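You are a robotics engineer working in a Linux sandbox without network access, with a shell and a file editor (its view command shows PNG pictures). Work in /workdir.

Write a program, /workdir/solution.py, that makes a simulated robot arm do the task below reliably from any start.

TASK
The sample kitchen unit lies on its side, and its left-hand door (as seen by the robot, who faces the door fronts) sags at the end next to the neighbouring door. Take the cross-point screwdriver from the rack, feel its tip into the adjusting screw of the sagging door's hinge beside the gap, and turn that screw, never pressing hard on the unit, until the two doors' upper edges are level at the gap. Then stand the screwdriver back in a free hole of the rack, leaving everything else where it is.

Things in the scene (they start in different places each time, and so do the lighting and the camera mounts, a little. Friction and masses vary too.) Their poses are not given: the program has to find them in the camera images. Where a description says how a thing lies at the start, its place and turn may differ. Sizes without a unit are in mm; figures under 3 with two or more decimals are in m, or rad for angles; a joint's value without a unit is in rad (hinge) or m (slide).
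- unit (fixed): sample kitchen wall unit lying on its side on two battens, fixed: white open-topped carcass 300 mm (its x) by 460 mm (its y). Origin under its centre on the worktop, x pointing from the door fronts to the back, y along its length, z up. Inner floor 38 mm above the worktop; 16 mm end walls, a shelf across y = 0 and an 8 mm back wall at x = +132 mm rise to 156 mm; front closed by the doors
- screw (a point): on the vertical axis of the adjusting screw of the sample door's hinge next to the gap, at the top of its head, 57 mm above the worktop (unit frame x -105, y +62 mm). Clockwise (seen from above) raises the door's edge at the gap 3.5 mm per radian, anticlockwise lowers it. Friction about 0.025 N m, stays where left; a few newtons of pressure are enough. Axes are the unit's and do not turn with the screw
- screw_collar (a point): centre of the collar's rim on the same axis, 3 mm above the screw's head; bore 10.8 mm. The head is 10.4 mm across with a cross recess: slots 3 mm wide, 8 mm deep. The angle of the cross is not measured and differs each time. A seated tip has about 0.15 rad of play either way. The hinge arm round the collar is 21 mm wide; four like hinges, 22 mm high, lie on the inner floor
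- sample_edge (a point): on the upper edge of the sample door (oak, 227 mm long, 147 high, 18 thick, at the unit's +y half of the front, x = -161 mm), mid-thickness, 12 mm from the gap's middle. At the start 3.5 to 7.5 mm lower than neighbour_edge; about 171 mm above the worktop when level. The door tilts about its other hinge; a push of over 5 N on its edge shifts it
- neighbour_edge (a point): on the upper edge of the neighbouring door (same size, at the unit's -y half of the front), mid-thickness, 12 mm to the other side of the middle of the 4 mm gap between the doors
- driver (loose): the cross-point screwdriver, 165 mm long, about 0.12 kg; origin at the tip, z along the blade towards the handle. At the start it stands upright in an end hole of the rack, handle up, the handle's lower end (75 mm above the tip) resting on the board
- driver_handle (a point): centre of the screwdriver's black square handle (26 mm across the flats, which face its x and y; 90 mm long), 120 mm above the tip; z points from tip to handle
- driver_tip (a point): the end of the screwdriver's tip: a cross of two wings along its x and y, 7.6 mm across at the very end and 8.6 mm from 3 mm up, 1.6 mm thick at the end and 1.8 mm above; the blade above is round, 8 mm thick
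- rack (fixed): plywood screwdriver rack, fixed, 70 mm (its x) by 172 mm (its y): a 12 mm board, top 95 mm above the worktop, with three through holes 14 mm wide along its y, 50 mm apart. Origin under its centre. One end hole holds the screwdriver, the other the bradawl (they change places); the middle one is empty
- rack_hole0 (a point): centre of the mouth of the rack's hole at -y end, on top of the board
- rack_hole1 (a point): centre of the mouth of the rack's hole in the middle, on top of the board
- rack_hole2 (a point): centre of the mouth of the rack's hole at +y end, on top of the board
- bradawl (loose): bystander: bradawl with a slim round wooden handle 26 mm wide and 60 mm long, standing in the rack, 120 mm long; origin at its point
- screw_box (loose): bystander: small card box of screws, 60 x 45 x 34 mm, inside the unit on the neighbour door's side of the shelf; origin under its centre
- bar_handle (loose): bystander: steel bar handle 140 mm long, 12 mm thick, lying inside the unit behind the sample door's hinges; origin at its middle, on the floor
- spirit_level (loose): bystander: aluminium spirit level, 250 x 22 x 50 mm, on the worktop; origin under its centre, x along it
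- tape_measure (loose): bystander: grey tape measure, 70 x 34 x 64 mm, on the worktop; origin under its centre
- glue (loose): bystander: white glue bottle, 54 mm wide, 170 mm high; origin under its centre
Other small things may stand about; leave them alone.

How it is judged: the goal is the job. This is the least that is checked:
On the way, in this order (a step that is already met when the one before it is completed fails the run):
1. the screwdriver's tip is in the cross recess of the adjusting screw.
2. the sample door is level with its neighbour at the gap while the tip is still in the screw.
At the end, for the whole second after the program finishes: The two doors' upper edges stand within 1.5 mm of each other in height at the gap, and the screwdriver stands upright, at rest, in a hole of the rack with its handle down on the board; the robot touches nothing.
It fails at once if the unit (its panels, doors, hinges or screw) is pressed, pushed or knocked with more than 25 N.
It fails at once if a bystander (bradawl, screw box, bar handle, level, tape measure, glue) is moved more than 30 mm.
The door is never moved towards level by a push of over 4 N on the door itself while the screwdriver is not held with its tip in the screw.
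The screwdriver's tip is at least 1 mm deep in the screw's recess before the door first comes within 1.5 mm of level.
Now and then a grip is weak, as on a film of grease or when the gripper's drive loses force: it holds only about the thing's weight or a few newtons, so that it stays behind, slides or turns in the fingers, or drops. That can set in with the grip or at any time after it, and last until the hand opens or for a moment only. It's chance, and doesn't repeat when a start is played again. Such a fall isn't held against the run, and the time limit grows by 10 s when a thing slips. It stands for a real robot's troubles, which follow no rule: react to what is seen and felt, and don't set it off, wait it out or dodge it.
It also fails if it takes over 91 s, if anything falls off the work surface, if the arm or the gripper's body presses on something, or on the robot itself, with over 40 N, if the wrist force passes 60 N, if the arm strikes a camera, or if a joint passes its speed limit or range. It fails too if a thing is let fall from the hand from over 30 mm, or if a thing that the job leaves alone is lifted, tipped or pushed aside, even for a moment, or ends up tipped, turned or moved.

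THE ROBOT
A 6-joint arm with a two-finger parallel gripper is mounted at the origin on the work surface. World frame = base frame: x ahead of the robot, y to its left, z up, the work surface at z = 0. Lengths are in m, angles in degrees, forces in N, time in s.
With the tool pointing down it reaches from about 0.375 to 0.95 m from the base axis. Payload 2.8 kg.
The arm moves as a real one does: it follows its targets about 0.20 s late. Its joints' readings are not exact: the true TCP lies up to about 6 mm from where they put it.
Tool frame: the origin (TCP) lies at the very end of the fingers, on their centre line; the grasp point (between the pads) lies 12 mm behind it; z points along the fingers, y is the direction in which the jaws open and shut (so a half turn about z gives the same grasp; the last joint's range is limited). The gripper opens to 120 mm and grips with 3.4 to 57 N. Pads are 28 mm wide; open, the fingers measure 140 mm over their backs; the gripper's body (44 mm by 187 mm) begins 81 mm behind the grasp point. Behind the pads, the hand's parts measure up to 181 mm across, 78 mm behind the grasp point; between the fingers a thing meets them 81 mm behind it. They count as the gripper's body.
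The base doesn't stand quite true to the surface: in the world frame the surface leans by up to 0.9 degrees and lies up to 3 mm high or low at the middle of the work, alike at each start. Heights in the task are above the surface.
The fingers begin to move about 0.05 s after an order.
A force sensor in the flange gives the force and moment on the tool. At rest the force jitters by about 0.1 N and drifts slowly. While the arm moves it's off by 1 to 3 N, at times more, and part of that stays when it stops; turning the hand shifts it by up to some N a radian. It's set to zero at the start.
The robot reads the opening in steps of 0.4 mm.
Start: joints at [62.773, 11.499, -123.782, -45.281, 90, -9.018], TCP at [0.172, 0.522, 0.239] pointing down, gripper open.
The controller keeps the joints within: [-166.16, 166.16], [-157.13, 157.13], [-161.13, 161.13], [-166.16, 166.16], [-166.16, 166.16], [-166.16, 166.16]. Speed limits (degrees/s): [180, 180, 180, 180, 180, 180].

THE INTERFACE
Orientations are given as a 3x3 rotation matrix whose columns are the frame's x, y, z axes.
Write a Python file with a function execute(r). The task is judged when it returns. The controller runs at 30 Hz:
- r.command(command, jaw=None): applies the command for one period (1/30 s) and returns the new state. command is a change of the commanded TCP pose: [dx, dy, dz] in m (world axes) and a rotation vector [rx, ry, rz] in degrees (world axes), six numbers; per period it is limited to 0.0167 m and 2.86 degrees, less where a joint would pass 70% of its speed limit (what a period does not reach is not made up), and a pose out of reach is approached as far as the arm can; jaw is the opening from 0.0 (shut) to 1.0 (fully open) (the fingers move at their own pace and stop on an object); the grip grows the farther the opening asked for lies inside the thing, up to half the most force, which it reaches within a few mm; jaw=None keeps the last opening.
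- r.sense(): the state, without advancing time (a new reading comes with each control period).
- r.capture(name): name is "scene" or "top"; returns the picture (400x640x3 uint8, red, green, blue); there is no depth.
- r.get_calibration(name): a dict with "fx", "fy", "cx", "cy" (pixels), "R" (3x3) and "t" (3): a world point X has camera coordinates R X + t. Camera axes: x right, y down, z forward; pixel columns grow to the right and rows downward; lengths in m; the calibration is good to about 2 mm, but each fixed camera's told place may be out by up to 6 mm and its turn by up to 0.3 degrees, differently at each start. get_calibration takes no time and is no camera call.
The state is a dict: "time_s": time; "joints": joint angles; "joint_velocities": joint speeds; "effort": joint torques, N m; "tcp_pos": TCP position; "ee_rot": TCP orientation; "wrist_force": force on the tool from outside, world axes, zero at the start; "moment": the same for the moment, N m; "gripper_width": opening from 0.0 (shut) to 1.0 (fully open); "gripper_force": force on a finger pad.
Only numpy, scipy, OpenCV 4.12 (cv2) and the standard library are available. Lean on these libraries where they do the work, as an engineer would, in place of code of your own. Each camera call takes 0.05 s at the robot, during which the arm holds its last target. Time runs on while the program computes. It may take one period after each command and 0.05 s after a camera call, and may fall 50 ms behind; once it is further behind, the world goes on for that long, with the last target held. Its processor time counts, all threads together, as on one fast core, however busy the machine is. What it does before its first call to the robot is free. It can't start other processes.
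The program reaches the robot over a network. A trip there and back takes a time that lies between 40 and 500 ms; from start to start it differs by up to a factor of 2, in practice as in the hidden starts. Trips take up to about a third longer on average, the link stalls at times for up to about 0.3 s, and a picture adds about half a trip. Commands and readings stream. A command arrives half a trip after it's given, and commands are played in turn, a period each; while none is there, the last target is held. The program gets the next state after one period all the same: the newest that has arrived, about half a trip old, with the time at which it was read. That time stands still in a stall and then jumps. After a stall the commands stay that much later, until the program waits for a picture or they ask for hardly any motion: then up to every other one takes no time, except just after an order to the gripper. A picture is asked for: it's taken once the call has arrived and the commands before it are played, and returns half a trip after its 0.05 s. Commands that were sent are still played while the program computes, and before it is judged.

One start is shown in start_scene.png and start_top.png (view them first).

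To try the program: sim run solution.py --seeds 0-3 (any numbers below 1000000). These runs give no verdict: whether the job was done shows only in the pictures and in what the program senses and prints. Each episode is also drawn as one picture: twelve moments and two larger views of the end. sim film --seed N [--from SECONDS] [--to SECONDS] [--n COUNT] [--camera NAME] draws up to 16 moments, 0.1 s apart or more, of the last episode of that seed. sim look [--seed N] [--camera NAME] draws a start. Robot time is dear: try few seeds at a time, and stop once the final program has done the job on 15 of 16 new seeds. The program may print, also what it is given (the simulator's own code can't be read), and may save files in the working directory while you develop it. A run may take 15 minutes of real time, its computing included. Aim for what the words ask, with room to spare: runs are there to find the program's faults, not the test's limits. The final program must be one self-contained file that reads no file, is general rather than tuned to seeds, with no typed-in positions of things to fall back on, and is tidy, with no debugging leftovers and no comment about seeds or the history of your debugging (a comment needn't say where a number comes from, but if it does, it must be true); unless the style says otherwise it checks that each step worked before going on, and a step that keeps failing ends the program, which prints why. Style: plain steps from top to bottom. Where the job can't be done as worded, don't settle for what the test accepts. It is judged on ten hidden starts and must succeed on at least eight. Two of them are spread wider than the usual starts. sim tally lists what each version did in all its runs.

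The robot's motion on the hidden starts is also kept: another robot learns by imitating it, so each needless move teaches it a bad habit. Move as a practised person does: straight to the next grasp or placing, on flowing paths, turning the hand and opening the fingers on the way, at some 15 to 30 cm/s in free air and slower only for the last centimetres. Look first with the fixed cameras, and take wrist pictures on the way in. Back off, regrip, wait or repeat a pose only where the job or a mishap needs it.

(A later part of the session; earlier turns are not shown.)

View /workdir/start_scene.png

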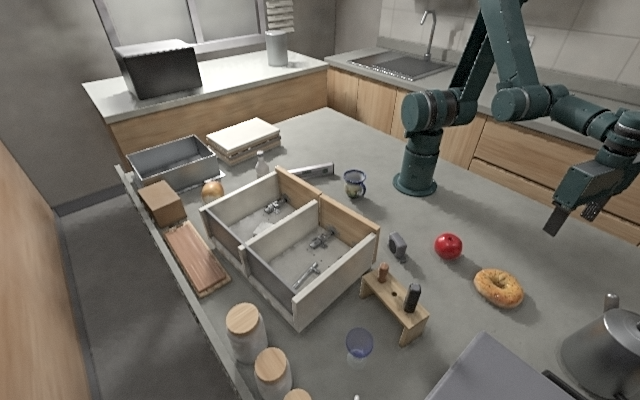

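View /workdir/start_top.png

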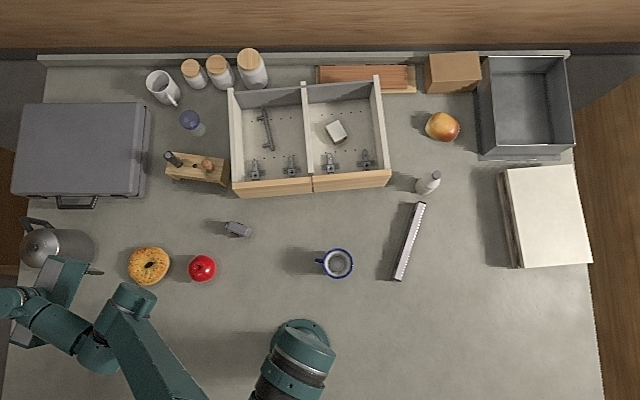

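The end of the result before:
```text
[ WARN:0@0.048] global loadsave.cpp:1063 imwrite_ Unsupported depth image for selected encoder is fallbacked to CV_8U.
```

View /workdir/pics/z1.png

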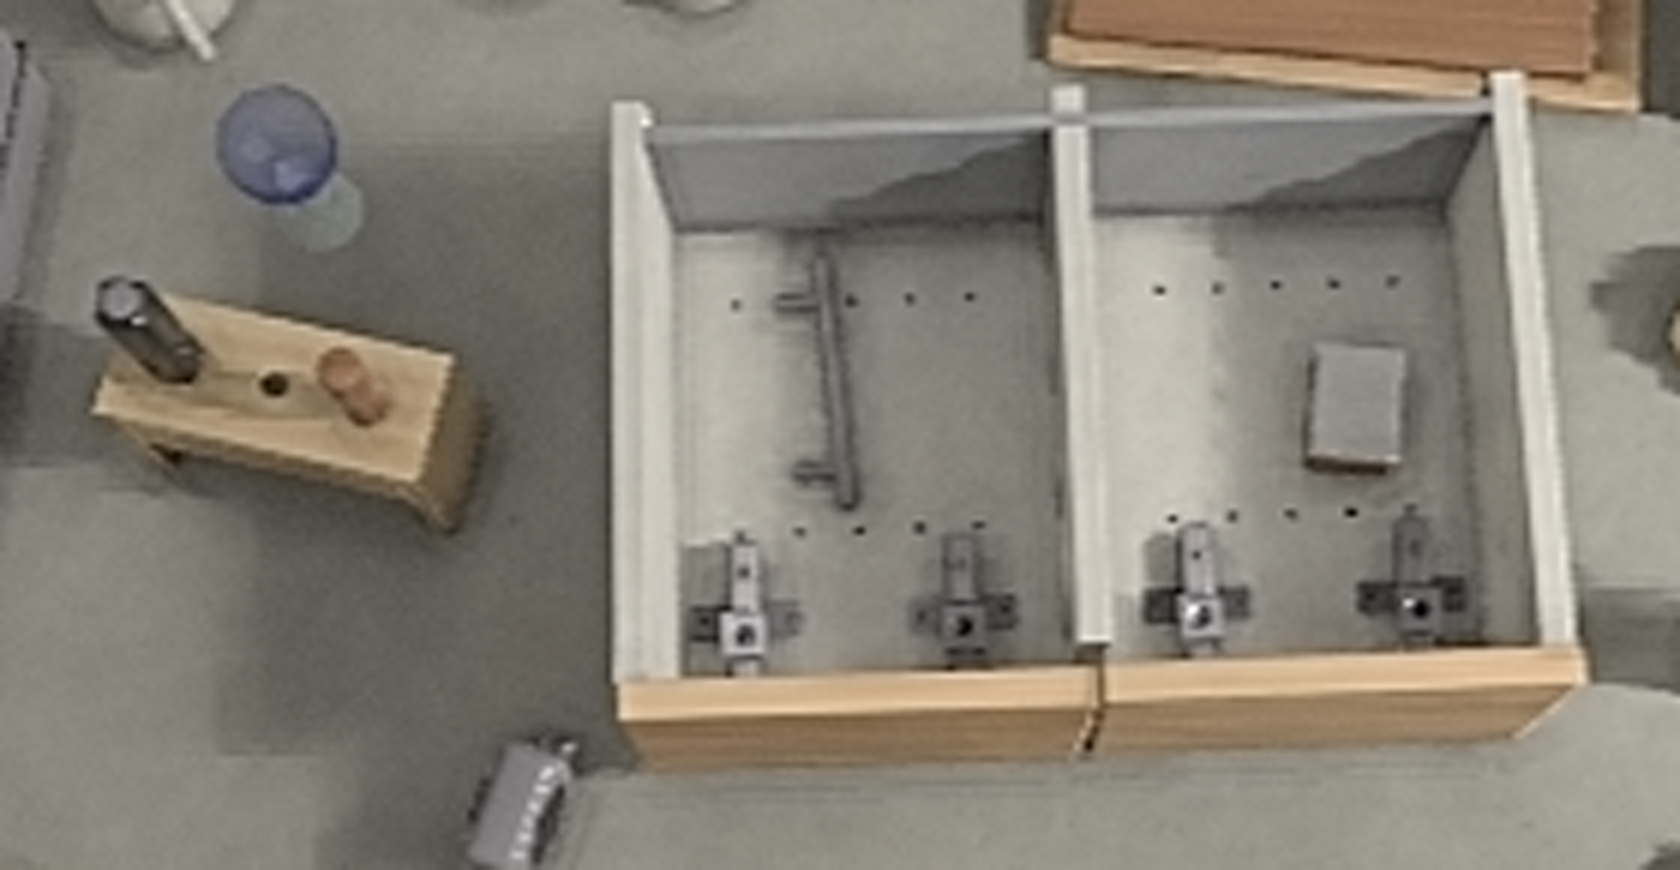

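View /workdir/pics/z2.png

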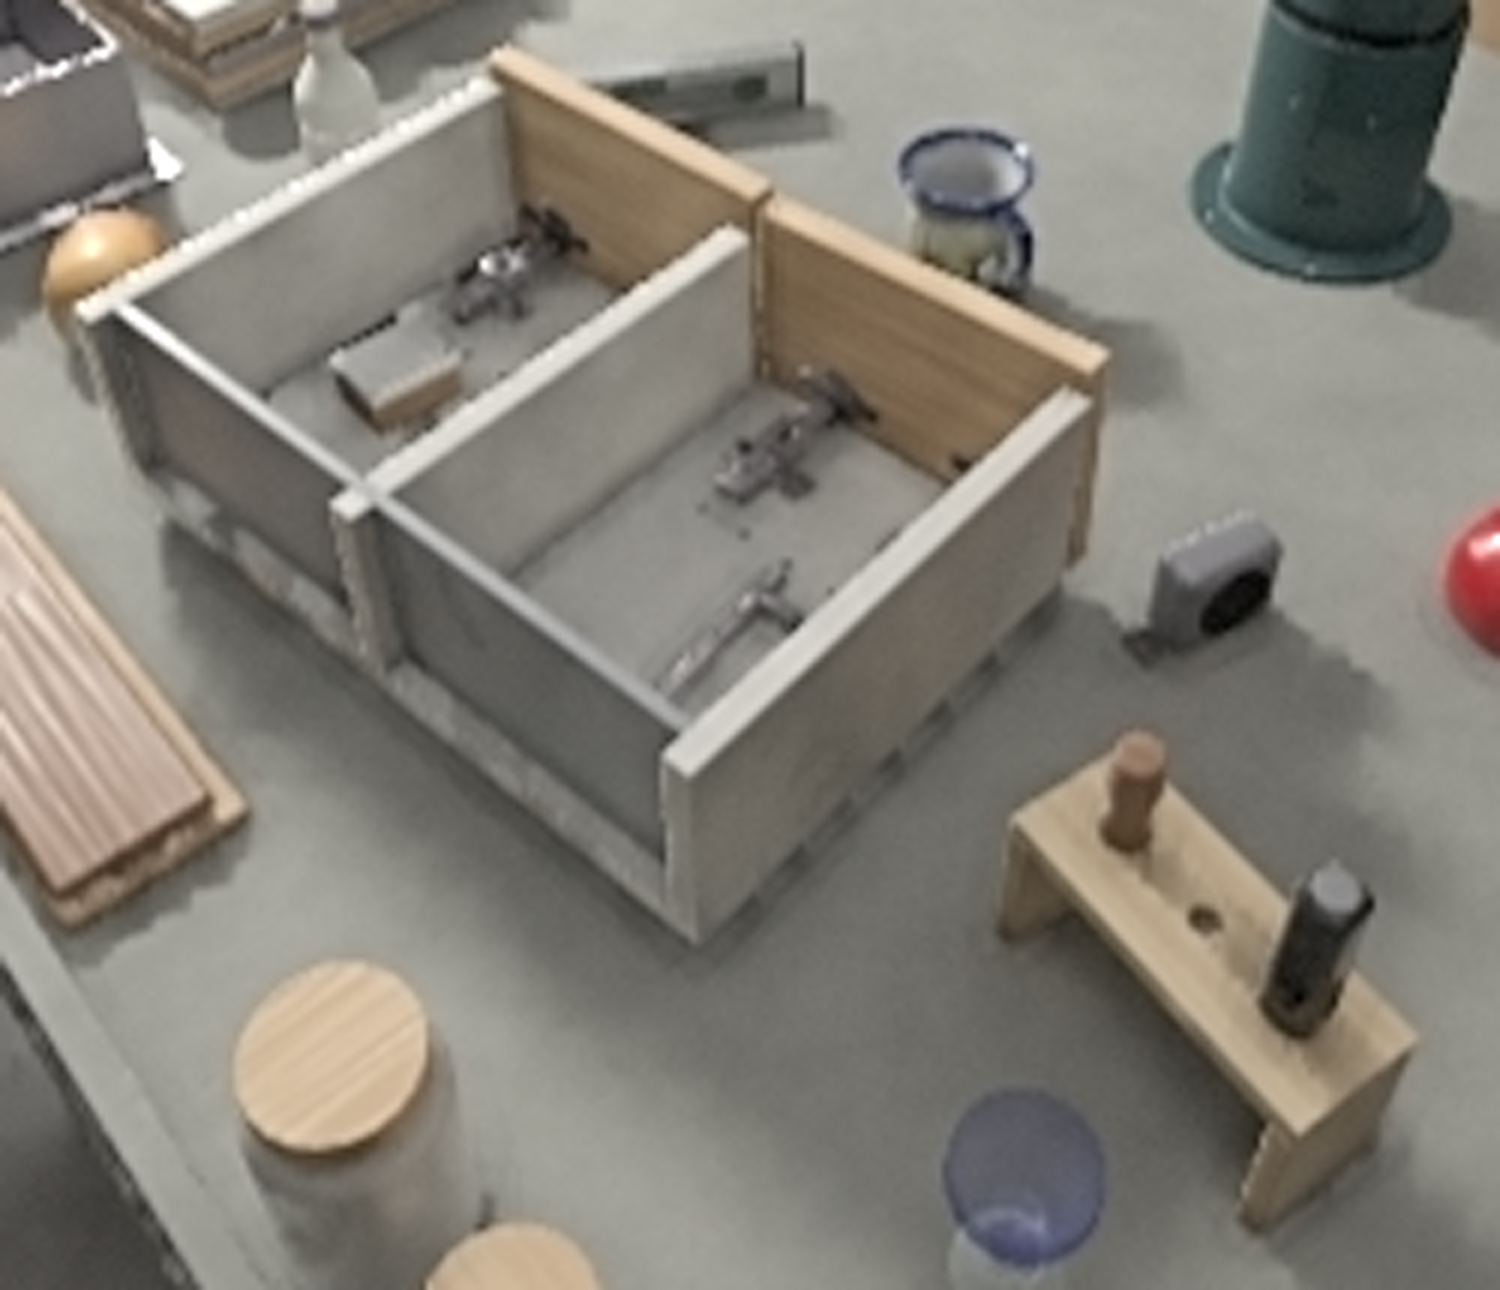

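```bash
cd /workdir; cat > vis.py <<'E'
import numpy as np, cv2
from scipy.spatial.transform import Rotation as Rot
from scipy.ndimage import map_coordinates
MM=1e-3
def rot(v): return cv2.Rodrigues(np.asarray(v,float))[0]
def rotz(a): return rot([0,0,a])
class Cam:
    def __init__(s,cal,err=np.zeros(6)):
        s.cal=cal; s.f=np.array([cal['fx'],cal['fy']]); s.c=np.array([cal['cx'],cal['cy']])
        R=np.array(cal['R']); s.pos=-R.T@np.array(cal['t'])+err[:3]; s.R=R@rot(err[3:6]); s.k=err[6] if len(err)>6 else 0
    def px(s,X):
        p=(X-s.pos)@s.R.T; n=p[...,:2]/p[...,2:]
        return n*(1+s.k*(n**2).sum(-1,keepdims=True))*s.f+s.c
def woodness(img):
    f=cv2.GaussianBlur(img.astype(np.float32),(0,0),0.7)
    w=(f[...,0]-f[...,2])/(f.sum(2)+30)
    y=(f[...,1]-f[...,2])/(f.sum(2)+30)
    return np.clip((w-0.04)/0.04,0,1)*np.clip(y/0.02,0,1)
G=0.004; GX=np.arange(0.15,1.0,G); GY=np.arange(-0.65,0.7,G)
def plan_view(m,cam,z):
    X=np.stack(np.broadcast_arrays(GX[:,None],GY[None],z),-1); uv=cam.px(X).astype(np.float32)
    return cv2.remap(m,uv[...,0],uv[...,1],cv2.INTER_LINEAR)
def find_patch(view,hx,hy,rim,yaws):
    n=int((np.hypot(hx,hy)+rim)/G)+2; a=np.arange(-n,n+1)*G; best=(-9,)
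    for yaw in yaws:
        u=np.abs(a[:,None]*np.cos(yaw)+a*np.sin(yaw)); v=np.abs(-a[:,None]*np.sin(yaw)+a*np.cos(yaw))
        i=(u<hx)&(v<hy); o=(u<hx+rim)&(v<hy+rim)&~i
        sc=cv2.filter2D(view,-1,(i/i.sum()-o/o.sum()).astype(np.float32),borderType=cv2.BORDER_CONSTANT)
        k=np.unravel_index(sc.argmax(),sc.shape)
        best=max(best,(sc[k],GX[k[0]],GY[k[1]],yaw))
    return best
def coarse(imgs,cams):
    w=[woodness(i) for i in imgs]
    su,x,y,yaw=find_patch(plan_view(w[0],cams[0],0.171),0.025,0.229,0.025,np.radians(np.arange(-45,46,2)))
    u=np.array([x+0.176*np.cos(yaw),y+0.176*np.sin(yaw),yaw])
    v=np.minimum(plan_view(w[0],cams[0],0.095),plan_view(w[1],cams[1],0.095))
    loc=(np.stack(np.broadcast_arrays(GX[:,None],GY[None]),-1)-u[:2])@rotz(yaw)[:2,:2]
    v[(np.abs(loc[...,0])<0.2)&(np.abs(loc[...,1])<0.24)]=0
    sr,*k=find_patch(v,0.035,0.086,0.02,np.radians(np.arange(-90,90,4)))
    return u,np.array(k),su,sr
# boxes: x0,x1,y0,y1,z0,z1
UNIT=np.array([[-170,-152,2,229,24,171],[-170,-152,-229,-2,24,171],[-150,150,214,230,22,156],[-150,150,-230,-214,22,156],
  [-138,150,-8,8,38,156],[128,136,-214,214,38,156],[-150,150,-214,214,22,38]])*MM
RACK=np.array([[-35,35,-86,86,83,95]])*MM
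PIV=np.array([-161,180,49])*MM
def edge_points(boxes,step,margin):
    P,T,B=[],[],[]
    for bi,b in enumerate(boxes):
        b=b.reshape(3,2)
        for ax in range(3):
            o=[k for k in range(3) if k!=ax]
            s=np.arange(b[ax,0]+margin,b[ax,1]-margin+1e-6,step)
            for i in (0,1):
                for j in (0,1):
                    if ax!=2 and j==0: continue
                    p=np.zeros((len(s),3)); p[:,ax]=s; p[:,o[0]]=b[o[0],i]; p[:,o[1]]=b[o[1],j]
                    P.append(p); T.append(np.tile(np.eye(3)[ax],(len(s),1))); B.append(np.full(len(s),bi*100+ax*10+i*2+j))
    return np.vstack(P),np.vstack(T),np.concatenate(B)
def hidden(P,eye,boxes):
    d=(eye-P)[:,None]; lo=(boxes[:,0::2]+2e-4-P[:,None])/d; hi=(boxes[:,1::2]-2e-4-P[:,None])/d
    a=np.minimum(lo,hi).max(2); b=np.maximum(lo,hi).min(2)
    return ((a<b)&(b>0)).any(1)
# p: unit3 rack3 surface3 sag1 top7 scene7
def frame(p,k):
    x,y,yaw=p[3*k:3*k+3]; L=rot([p[7],p[8],0])
    return L@rotz(yaw), L@np.array([x-0.6,y,0])+[0.6,0,p[6]]
def sagged(P,sag):
    return (P-PIV)@rot([sag/(PIV[1]-0.012),0,0]).T+PIV
def place(p,P,B):
    P=P.copy(); P[B<100]=sagged(P[B<100],p[9]); out=np.empty_like(P)
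    for k,m in enumerate((B<1000,B>=1000)):
        R,t=frame(p,k); out[m]=P[m]@R.T+t
    return out
def camof(p,cals,c): return Cam(cals[c],p[10+7*c:17+7*c])
def find_edges(img,uv,nrm,reach,colour):
    s=np.arange(-reach-0.5,reach+0.51,0.25)
    q=(uv[:,None]+s[:,None]*nrm[:,None]).astype(np.float32)
    pr=cv2.remap(img,q[...,0],q[...,1],cv2.INTER_CUBIC)
    d=pr[:,4:]-pr[:,:-4]; s=s[2:-2]
    g=np.sqrt(d[...,0]**2+colour**2*(d[...,1:]**2).sum(-1))
    pk=(g[:,1:-1]>=g[:,:-2])&(g[:,1:-1]>g[:,2:])
    k=(g[:,1:-1]*pk*np.exp(-0.5*(s[1:-1]/(0.7*reach))**2)).argmax(1)+1; i=np.arange(len(k))
    a,b,c=g[i,k-1],g[i,k],g[i,k+1]
    off=s[k]+0.25*np.clip(0.5*(a-c)/np.minimum(a-2*b+c,-1e-6),-.5,.5)
    return off,np.clip((b-3)/12,0,1)*pk[i,k-1]
def ycc(img): return cv2.GaussianBlur(cv2.cvtColor(img.astype(np.float32),cv2.COLOR_RGB2YCrCb),(0,0),0.6)
def fit(imgs,cals,u,k,ksig=1e-6):
    Y=[ycc(i) for i in imgs]
    p=np.r_[u,k,0,0,0,0.0055,np.zeros(14)]; p0=p.copy()
    sig=np.r_[[1]*6,0.002,0.008,0.008,0.003,([0.003]*3+[0.0025]*3+[ksig])*2]
    Pu,Tu,Bu=edge_points(UNIT,0.004,0.006); Pr,Tr,Br=edge_points(RACK,0.003,0.006)
    m=Br%100<20; Pr,Tr,Br=Pr[m],Tr[m],Br[m]
    m=Bu<600; Pu,Tu,Bu=Pu[m],Tu[m],Bu[m]
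    sets=[]
    for c in (0,1):
        R,t=frame(p,0); v=~hidden(Pu,(camof(p,cals,c).pos-t)@R,UNIT)
        sets.append((np.vstack([Pu[v],Pr]),np.vstack([Tu[v],Tr]),np.r_[Bu[v],Br+1000]))
    proj=lambda p:np.vstack([camof(p,cals,c).px(place(p,P,B)) for c,(P,T,B) in enumerate(sets)])
    for reach in (5,4,3,2.5,2,1.5,1.5,1.5):
        N,O,W=[],[],[]
        for c,(P,T,B) in enumerate(sets):
            cam=camof(p,cals,c); uv=cam.px(place(p,P,B)); t=cam.px(place(p,P+T*MM,B))-uv
            l=np.linalg.norm(t,axis=1); n=t[:,::-1]*[1,-1]/l[:,None]
            o,w=find_edges(Y[c],uv,n,reach,2 if reach>2 else 1); N.append(n);O.append(o);W.append(w*np.clip(l*4,0,1))
        N,O,W=np.vstack(N),np.concatenate(O),np.concatenate(W); uv=proj(p)
        J=np.stack([((proj(p+e*1e-5)-uv)*N).sum(1)/1e-5 for e in np.eye(len(p))],1); d=np.zeros(len(p))
        for _ in range(6):
            w=W/(1+((O-J@d)/(0.2*reach))**2)/(0.6*reach)**2
            d=np.linalg.solve(J.T@(J*w[:,None])+np.diag(sig**-2),J.T@(w*O)+(p0-p)/sig**2)
        p=p+d
    return p,dict(uv=uv,res=O-J@d,W=W,sets=sets,N=N)
E
cat > t1.py <<'E'
from vis import *
import pickle,time,sys
np.set_printoptions(precision=2,suppress=True,linewidth=200)
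tiles=[];acc={}
for s in range(18):
    d=pickle.load(open(f'data/s{s}.pkl','rb')); imgs=[d['top'],d['scene']]; cals=[d['top_cal'],d['scene_cal']]
    t=time.process_time();u,k,su,sr=coarse(imgs,[Cam(c) for c in cals]);t1=time.process_time()
    p,o=fit(imgs,cals,u,k,float(sys.argv[1]));t2=time.process_time()
    q,_=fit([d['top2'],d['scene2']],cals,u,k,float(sys.argv[1]))
    print(s,'%.2f %.2f t %.2f %.2f'%(su,sr,t1-t,t2-t1),p[:6],np.round((p[:6]-np.r_[u,k])*1e3),p[6:10]*1e3,'%.2f'%(q[9]*1e3),p[[16,23]]*100,'%.2f'%np.mean((abs(o['res'])<.5)&(o['W']>0)))
    n=0;row=[]
    for c in(0,1):
        B=o['sets'][c][2]; sl=slice(n,n+len(B)); n+=len(B); uv=o['uv'][sl]
        for b in np.unique(B):
            m=(B==b)&(o['W'][sl]>.3)
            if m.sum()>0: acc.setdefault((c,b),[]).append(np.median(o['res'][sl][m]))
        x0,y0=(uv.min(0)-10).astype(int); im=cv2.warpAffine(imgs[c][...,::-1],np.array([[3,0,-3*x0],[0,3,-3*y0]],float),(930,630),flags=cv2.INTER_CUBIC)
        for a,r in zip(uv,o['res'][sl]): cv2.circle(im,tuple(np.round((a-[x0,y0])*3).astype(int)),0,(0,255,0) if abs(r)<.5 else (0,0,255),-1)
        row.append(im)
    tiles.append(np.hstack(row))
cv2.imwrite('pics/fit.png',np.vstack(tiles[:3]))
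for k,v in sorted(acc.items()): print(k[0],k[1],len(v),'%.2f %.2f'%(np.median(v),np.std(v)),end=' | ')
E
python3 t1.py 0.1
```

View /workdir/pics/fit.png

```text
0 0.82 0.68 t 0.42 0.34 [ 0.59 -0.05 -0.08  0.47  0.35  0.15] [  -9.    3.   10.    1.    0. -168.] [ 0.1   2.46 15.    4.5 ] 4.56 [-0.37 -0.02] 0.84
1 0.79 0.80 t 0.51 0.33 [ 0.65 -0.01  0.26  0.53  0.37 -0.16] [ 6. -6. -1. -2.  1. 15.] [-2.46  2.37 12.45  4.65] 4.63 [ 0.81 -0.34] 0.86
2 0.88 0.75 t 0.48 0.30 [ 0.57 -0.17 -0.05  0.52  0.31  0.06] [ -8.   5.   5.  -6.  -4. -48.] [-0.84  1.6   9.73  5.17] 5.31 [ 1.15 -0.09] 0.83
3 0.88 0.75 t 0.49 0.32 [ 0.6  -0.08  0.13  0.58  0.33 -0.13] [ -3.   0.   9.  -5.  -0. -25.] [-0.14 -3.69 11.02  5.22] 5.31 [0.63 0.64] 0.84
4 0.82 0.67 t 0.49 0.32 [ 0.62 -0.08 -0.05  0.51  0.32  0.02] [ -1.   1.  -0.  -5.  -1. -19.] [-0.6   2.37 13.1   5.  ] 5.14 [-1.33 -0.09] 0.85
5 0.80 0.75 t 0.53 0.34 [ 0.66 -0.09  0.02  0.5   0.28  0.17] [ 2.  1.  4. -3. -3. -9.] [-0.53  0.36 12.38  6.  ] 5.99 [-0.99  0.12] 0.85
6 0.81 0.76 t 0.55 0.36 [ 0.64 -0.19  0.06  0.41  0.29 -0.13] [  3.  -5. -29.  -0.  -1. -22.] [-0.36 -3.58  9.55  3.87] 4.09 [-0.34  1.07] 0.82
7 0.77 0.79 t 0.49 0.33 [ 0.64 -0.08  0.    0.36  0.39 -0.01] [ -0.  -3. -16.  -1.   0.  24.] [-0.12 -1.13 12.05  5.13] 5.11 [-0.79 -0.34] 0.86
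8 0.86 0.65 t 0.51 0.32 [ 0.6  -0.03  0.2   0.47  0.36 -0.01] [ -1.  -5.   9.  -8.  -1. -46.] [-0.47 -5.35 11.91  3.75] 3.76 [ 1.04 -0.13] 0.86
9 0.71 0.75 t 0.53 0.34 [ 0.67 -0.07  0.2   0.6   0.29 -0.02] [-10.   1.   8.  -4.  -3.  15.] [-0.65  2.03 10.83  4.69] 4.53 [-2.14 -0.01] 0.88
10 0.83 0.76 t 0.52 0.32 [ 0.65 -0.05 -0.03  0.51  0.37  0.16] [ -1.   2. -11.  -2.  -1. -18.] [-0.97  2.13 11.31  4.45] 4.38 [-0.09 -0.04] 0.80
11 0.87 0.75 t 0.49 0.31 [ 0.58 -0.16 -0.07  0.42  0.34  0.04] [ -2.  -0. -16.  -1.  -2.   7.] [-0.66 -2.   16.4   5.03] 4.97 [0.39 0.33] 0.85
12 0.89 0.81 t 0.48 0.34 [ 0.6  -0.1  -0.02  0.62  0.25  0.12] [-1. -1. -1. -2. -3. 14.] [-1.81 -0.89  6.92  5.05] 5.07 [-0.23 -1.47] 0.82
13 0.82 0.77 t 0.49 0.33 [ 0.66 -0.14  0.01  0.5   0.25  0.17] [-4. -2. -4. -5. -6. -7.] [ 0.21 -2.72  9.55  4.57] 4.44 [-0.02 -1.32] 0.85
14 0.85 0.75 t 0.47 0.32 [ 1.13  0.47  0.    0.48 -0.    0.24] [ -9.  -6. -17. -14.   4.  -1.] [1.45 4.45 8.31 1.18] 1.25 [-1.82 15.4 ] 0.14
15 0.83 0.77 t 0.53 0.39 [ 0.63  0.03 -0.06  0.42  0.39  0.16] [ -5.  -1. -12.  -4.  -2. -15.] [-2.33 -0.03 11.9   4.14] 4.06 [ 1.02 -0.24] 0.83
16 0.88 0.75 t 0.52 0.34 [ 0.57 -0.13  0.04  0.49  0.34  0.11] [-2.  0. -9. -4. -3.  3.] [-2.08  0.04  9.88  4.41] 4.48 [ 2.06 -0.62] 0.85
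17 0.84 0.66 t 0.51 0.33 [ 0.59 -0.12  0.05  0.59  0.26 -0.17] [ 3. -2.  0.  0. -4.  8.] [-0.92  1.23 11.87  5.45] 5.49 [0.17 0.08] 0.84
0 1 17 -0.57 0.47 | 0 3 17 0.42 0.12 | 0 11 18 -0.00 0.16 | 0 13 18 -0.06 0.06 | 0 20 14 0.62 0.59 | 0 21 16 0.04 0.54 | 0 22 5 -0.47 0.35 | 0 101 17 0.01 0.13 | 0 103 17 -0.37 0.14 | 0 111 18 -0.05 0.26 | 0 113 18 -0.08 0.07 | 0 120 17 0.14 0.38 | 0 121 10 -0.22 0.45 | 0 122 1 -0.93 0.00 | 0 123 12 0.11 0.46 | 0 201 18 0.38 0.42 | 0 203 18 0.03 0.03 | 0 213 17 -0.08 0.13 | 0 222 17 -0.15 0.27 | 0 301 18 -0.16 0.03 | 0 303 18 0.08 0.04 | 0 313 17 -0.05 0.18 | 0 320 1 -0.45 0.00 | 0 323 17 -0.57 0.53 | 0 401 17 -0.21 0.26 | 0 403 18 0.06 0.09 | 0 411 18 -0.03 0.24 | 0 413 17 -0.09 0.14 | 0 420 16 0.35 0.16 | 0 421 15 0.09 0.40 | 0 422 5 -0.19 0.14 | 0 423 14 -0.23 0.23 | 0 511 17 0.06 0.07 | 0 513 17 0.04 0.14 | 0 520 17 0.09 0.15 | 0 521 17 -0.01 0.15 | 0 1001 18 -0.02 0.37 | 0 1003 17 0.07 0.12 | 0 1011 18 -0.03 0.11 | 0 1013 18 0.03 0.07 | 1 1 17 0.48 0.41 | 1 3 17 0.26 0.17 | 1 11 17 0.17 0.10 | 1 13 17 -0.27 0.11 | 1 21 17 -0.10 0.10 | 1 22 17 -0.03 0.53 | 1 23 17 -0.19 0.19 | 1 101 16 -0.50 0.23 | 1 103 17 -0.28 0.14 | 1 111 18 0.19 0.16 | 1 113 18 -0.21 0.14 | 1 122 18 -0.18 0.33 | 1 123 17 0.62 0.46 | 1 201 17 -0.24 0.09 | 1 203 17 0.14 0.07 | 1 211 17 -0.03 0.14 | 1 213 17 -0.03 0.15 | 1 221 17 0.03 0.11 | 1 222 17 0.14 0.14 | 1 223 17 0.02 0.36 | 1 301 18 -0.27 0.13 | 1 303 18 0.28 0.11 | 1 311 17 0.16 0.13 | 1 313 17 -0.05 0.23 | 1 321 18 0.19 0.16 | 1 322 17 -0.36 0.44 | 1 323 17 0.24 0.29 | 1 401 17 -0.26 0.08 | 1 403 17 0.20 0.05 | 1 411 17 0.11 0.15 | 1 413 17 -0.19 0.18 | 1 421 17 -0.18 0.29 | 1 422 17 0.09 0.22 | 1 423 17 -0.02 0.17 | 1 511 17 0.07 0.10 | 1 513 17 -0.01 0.05 | 1 522 17 -0.05 0.53 | 1 1001 18 -0.07 0.20 | 1 1003 18 0.00 0.04 | 1 1011 18 0.18 0.08 | 1 1013 17 -0.12 0.11 |
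```

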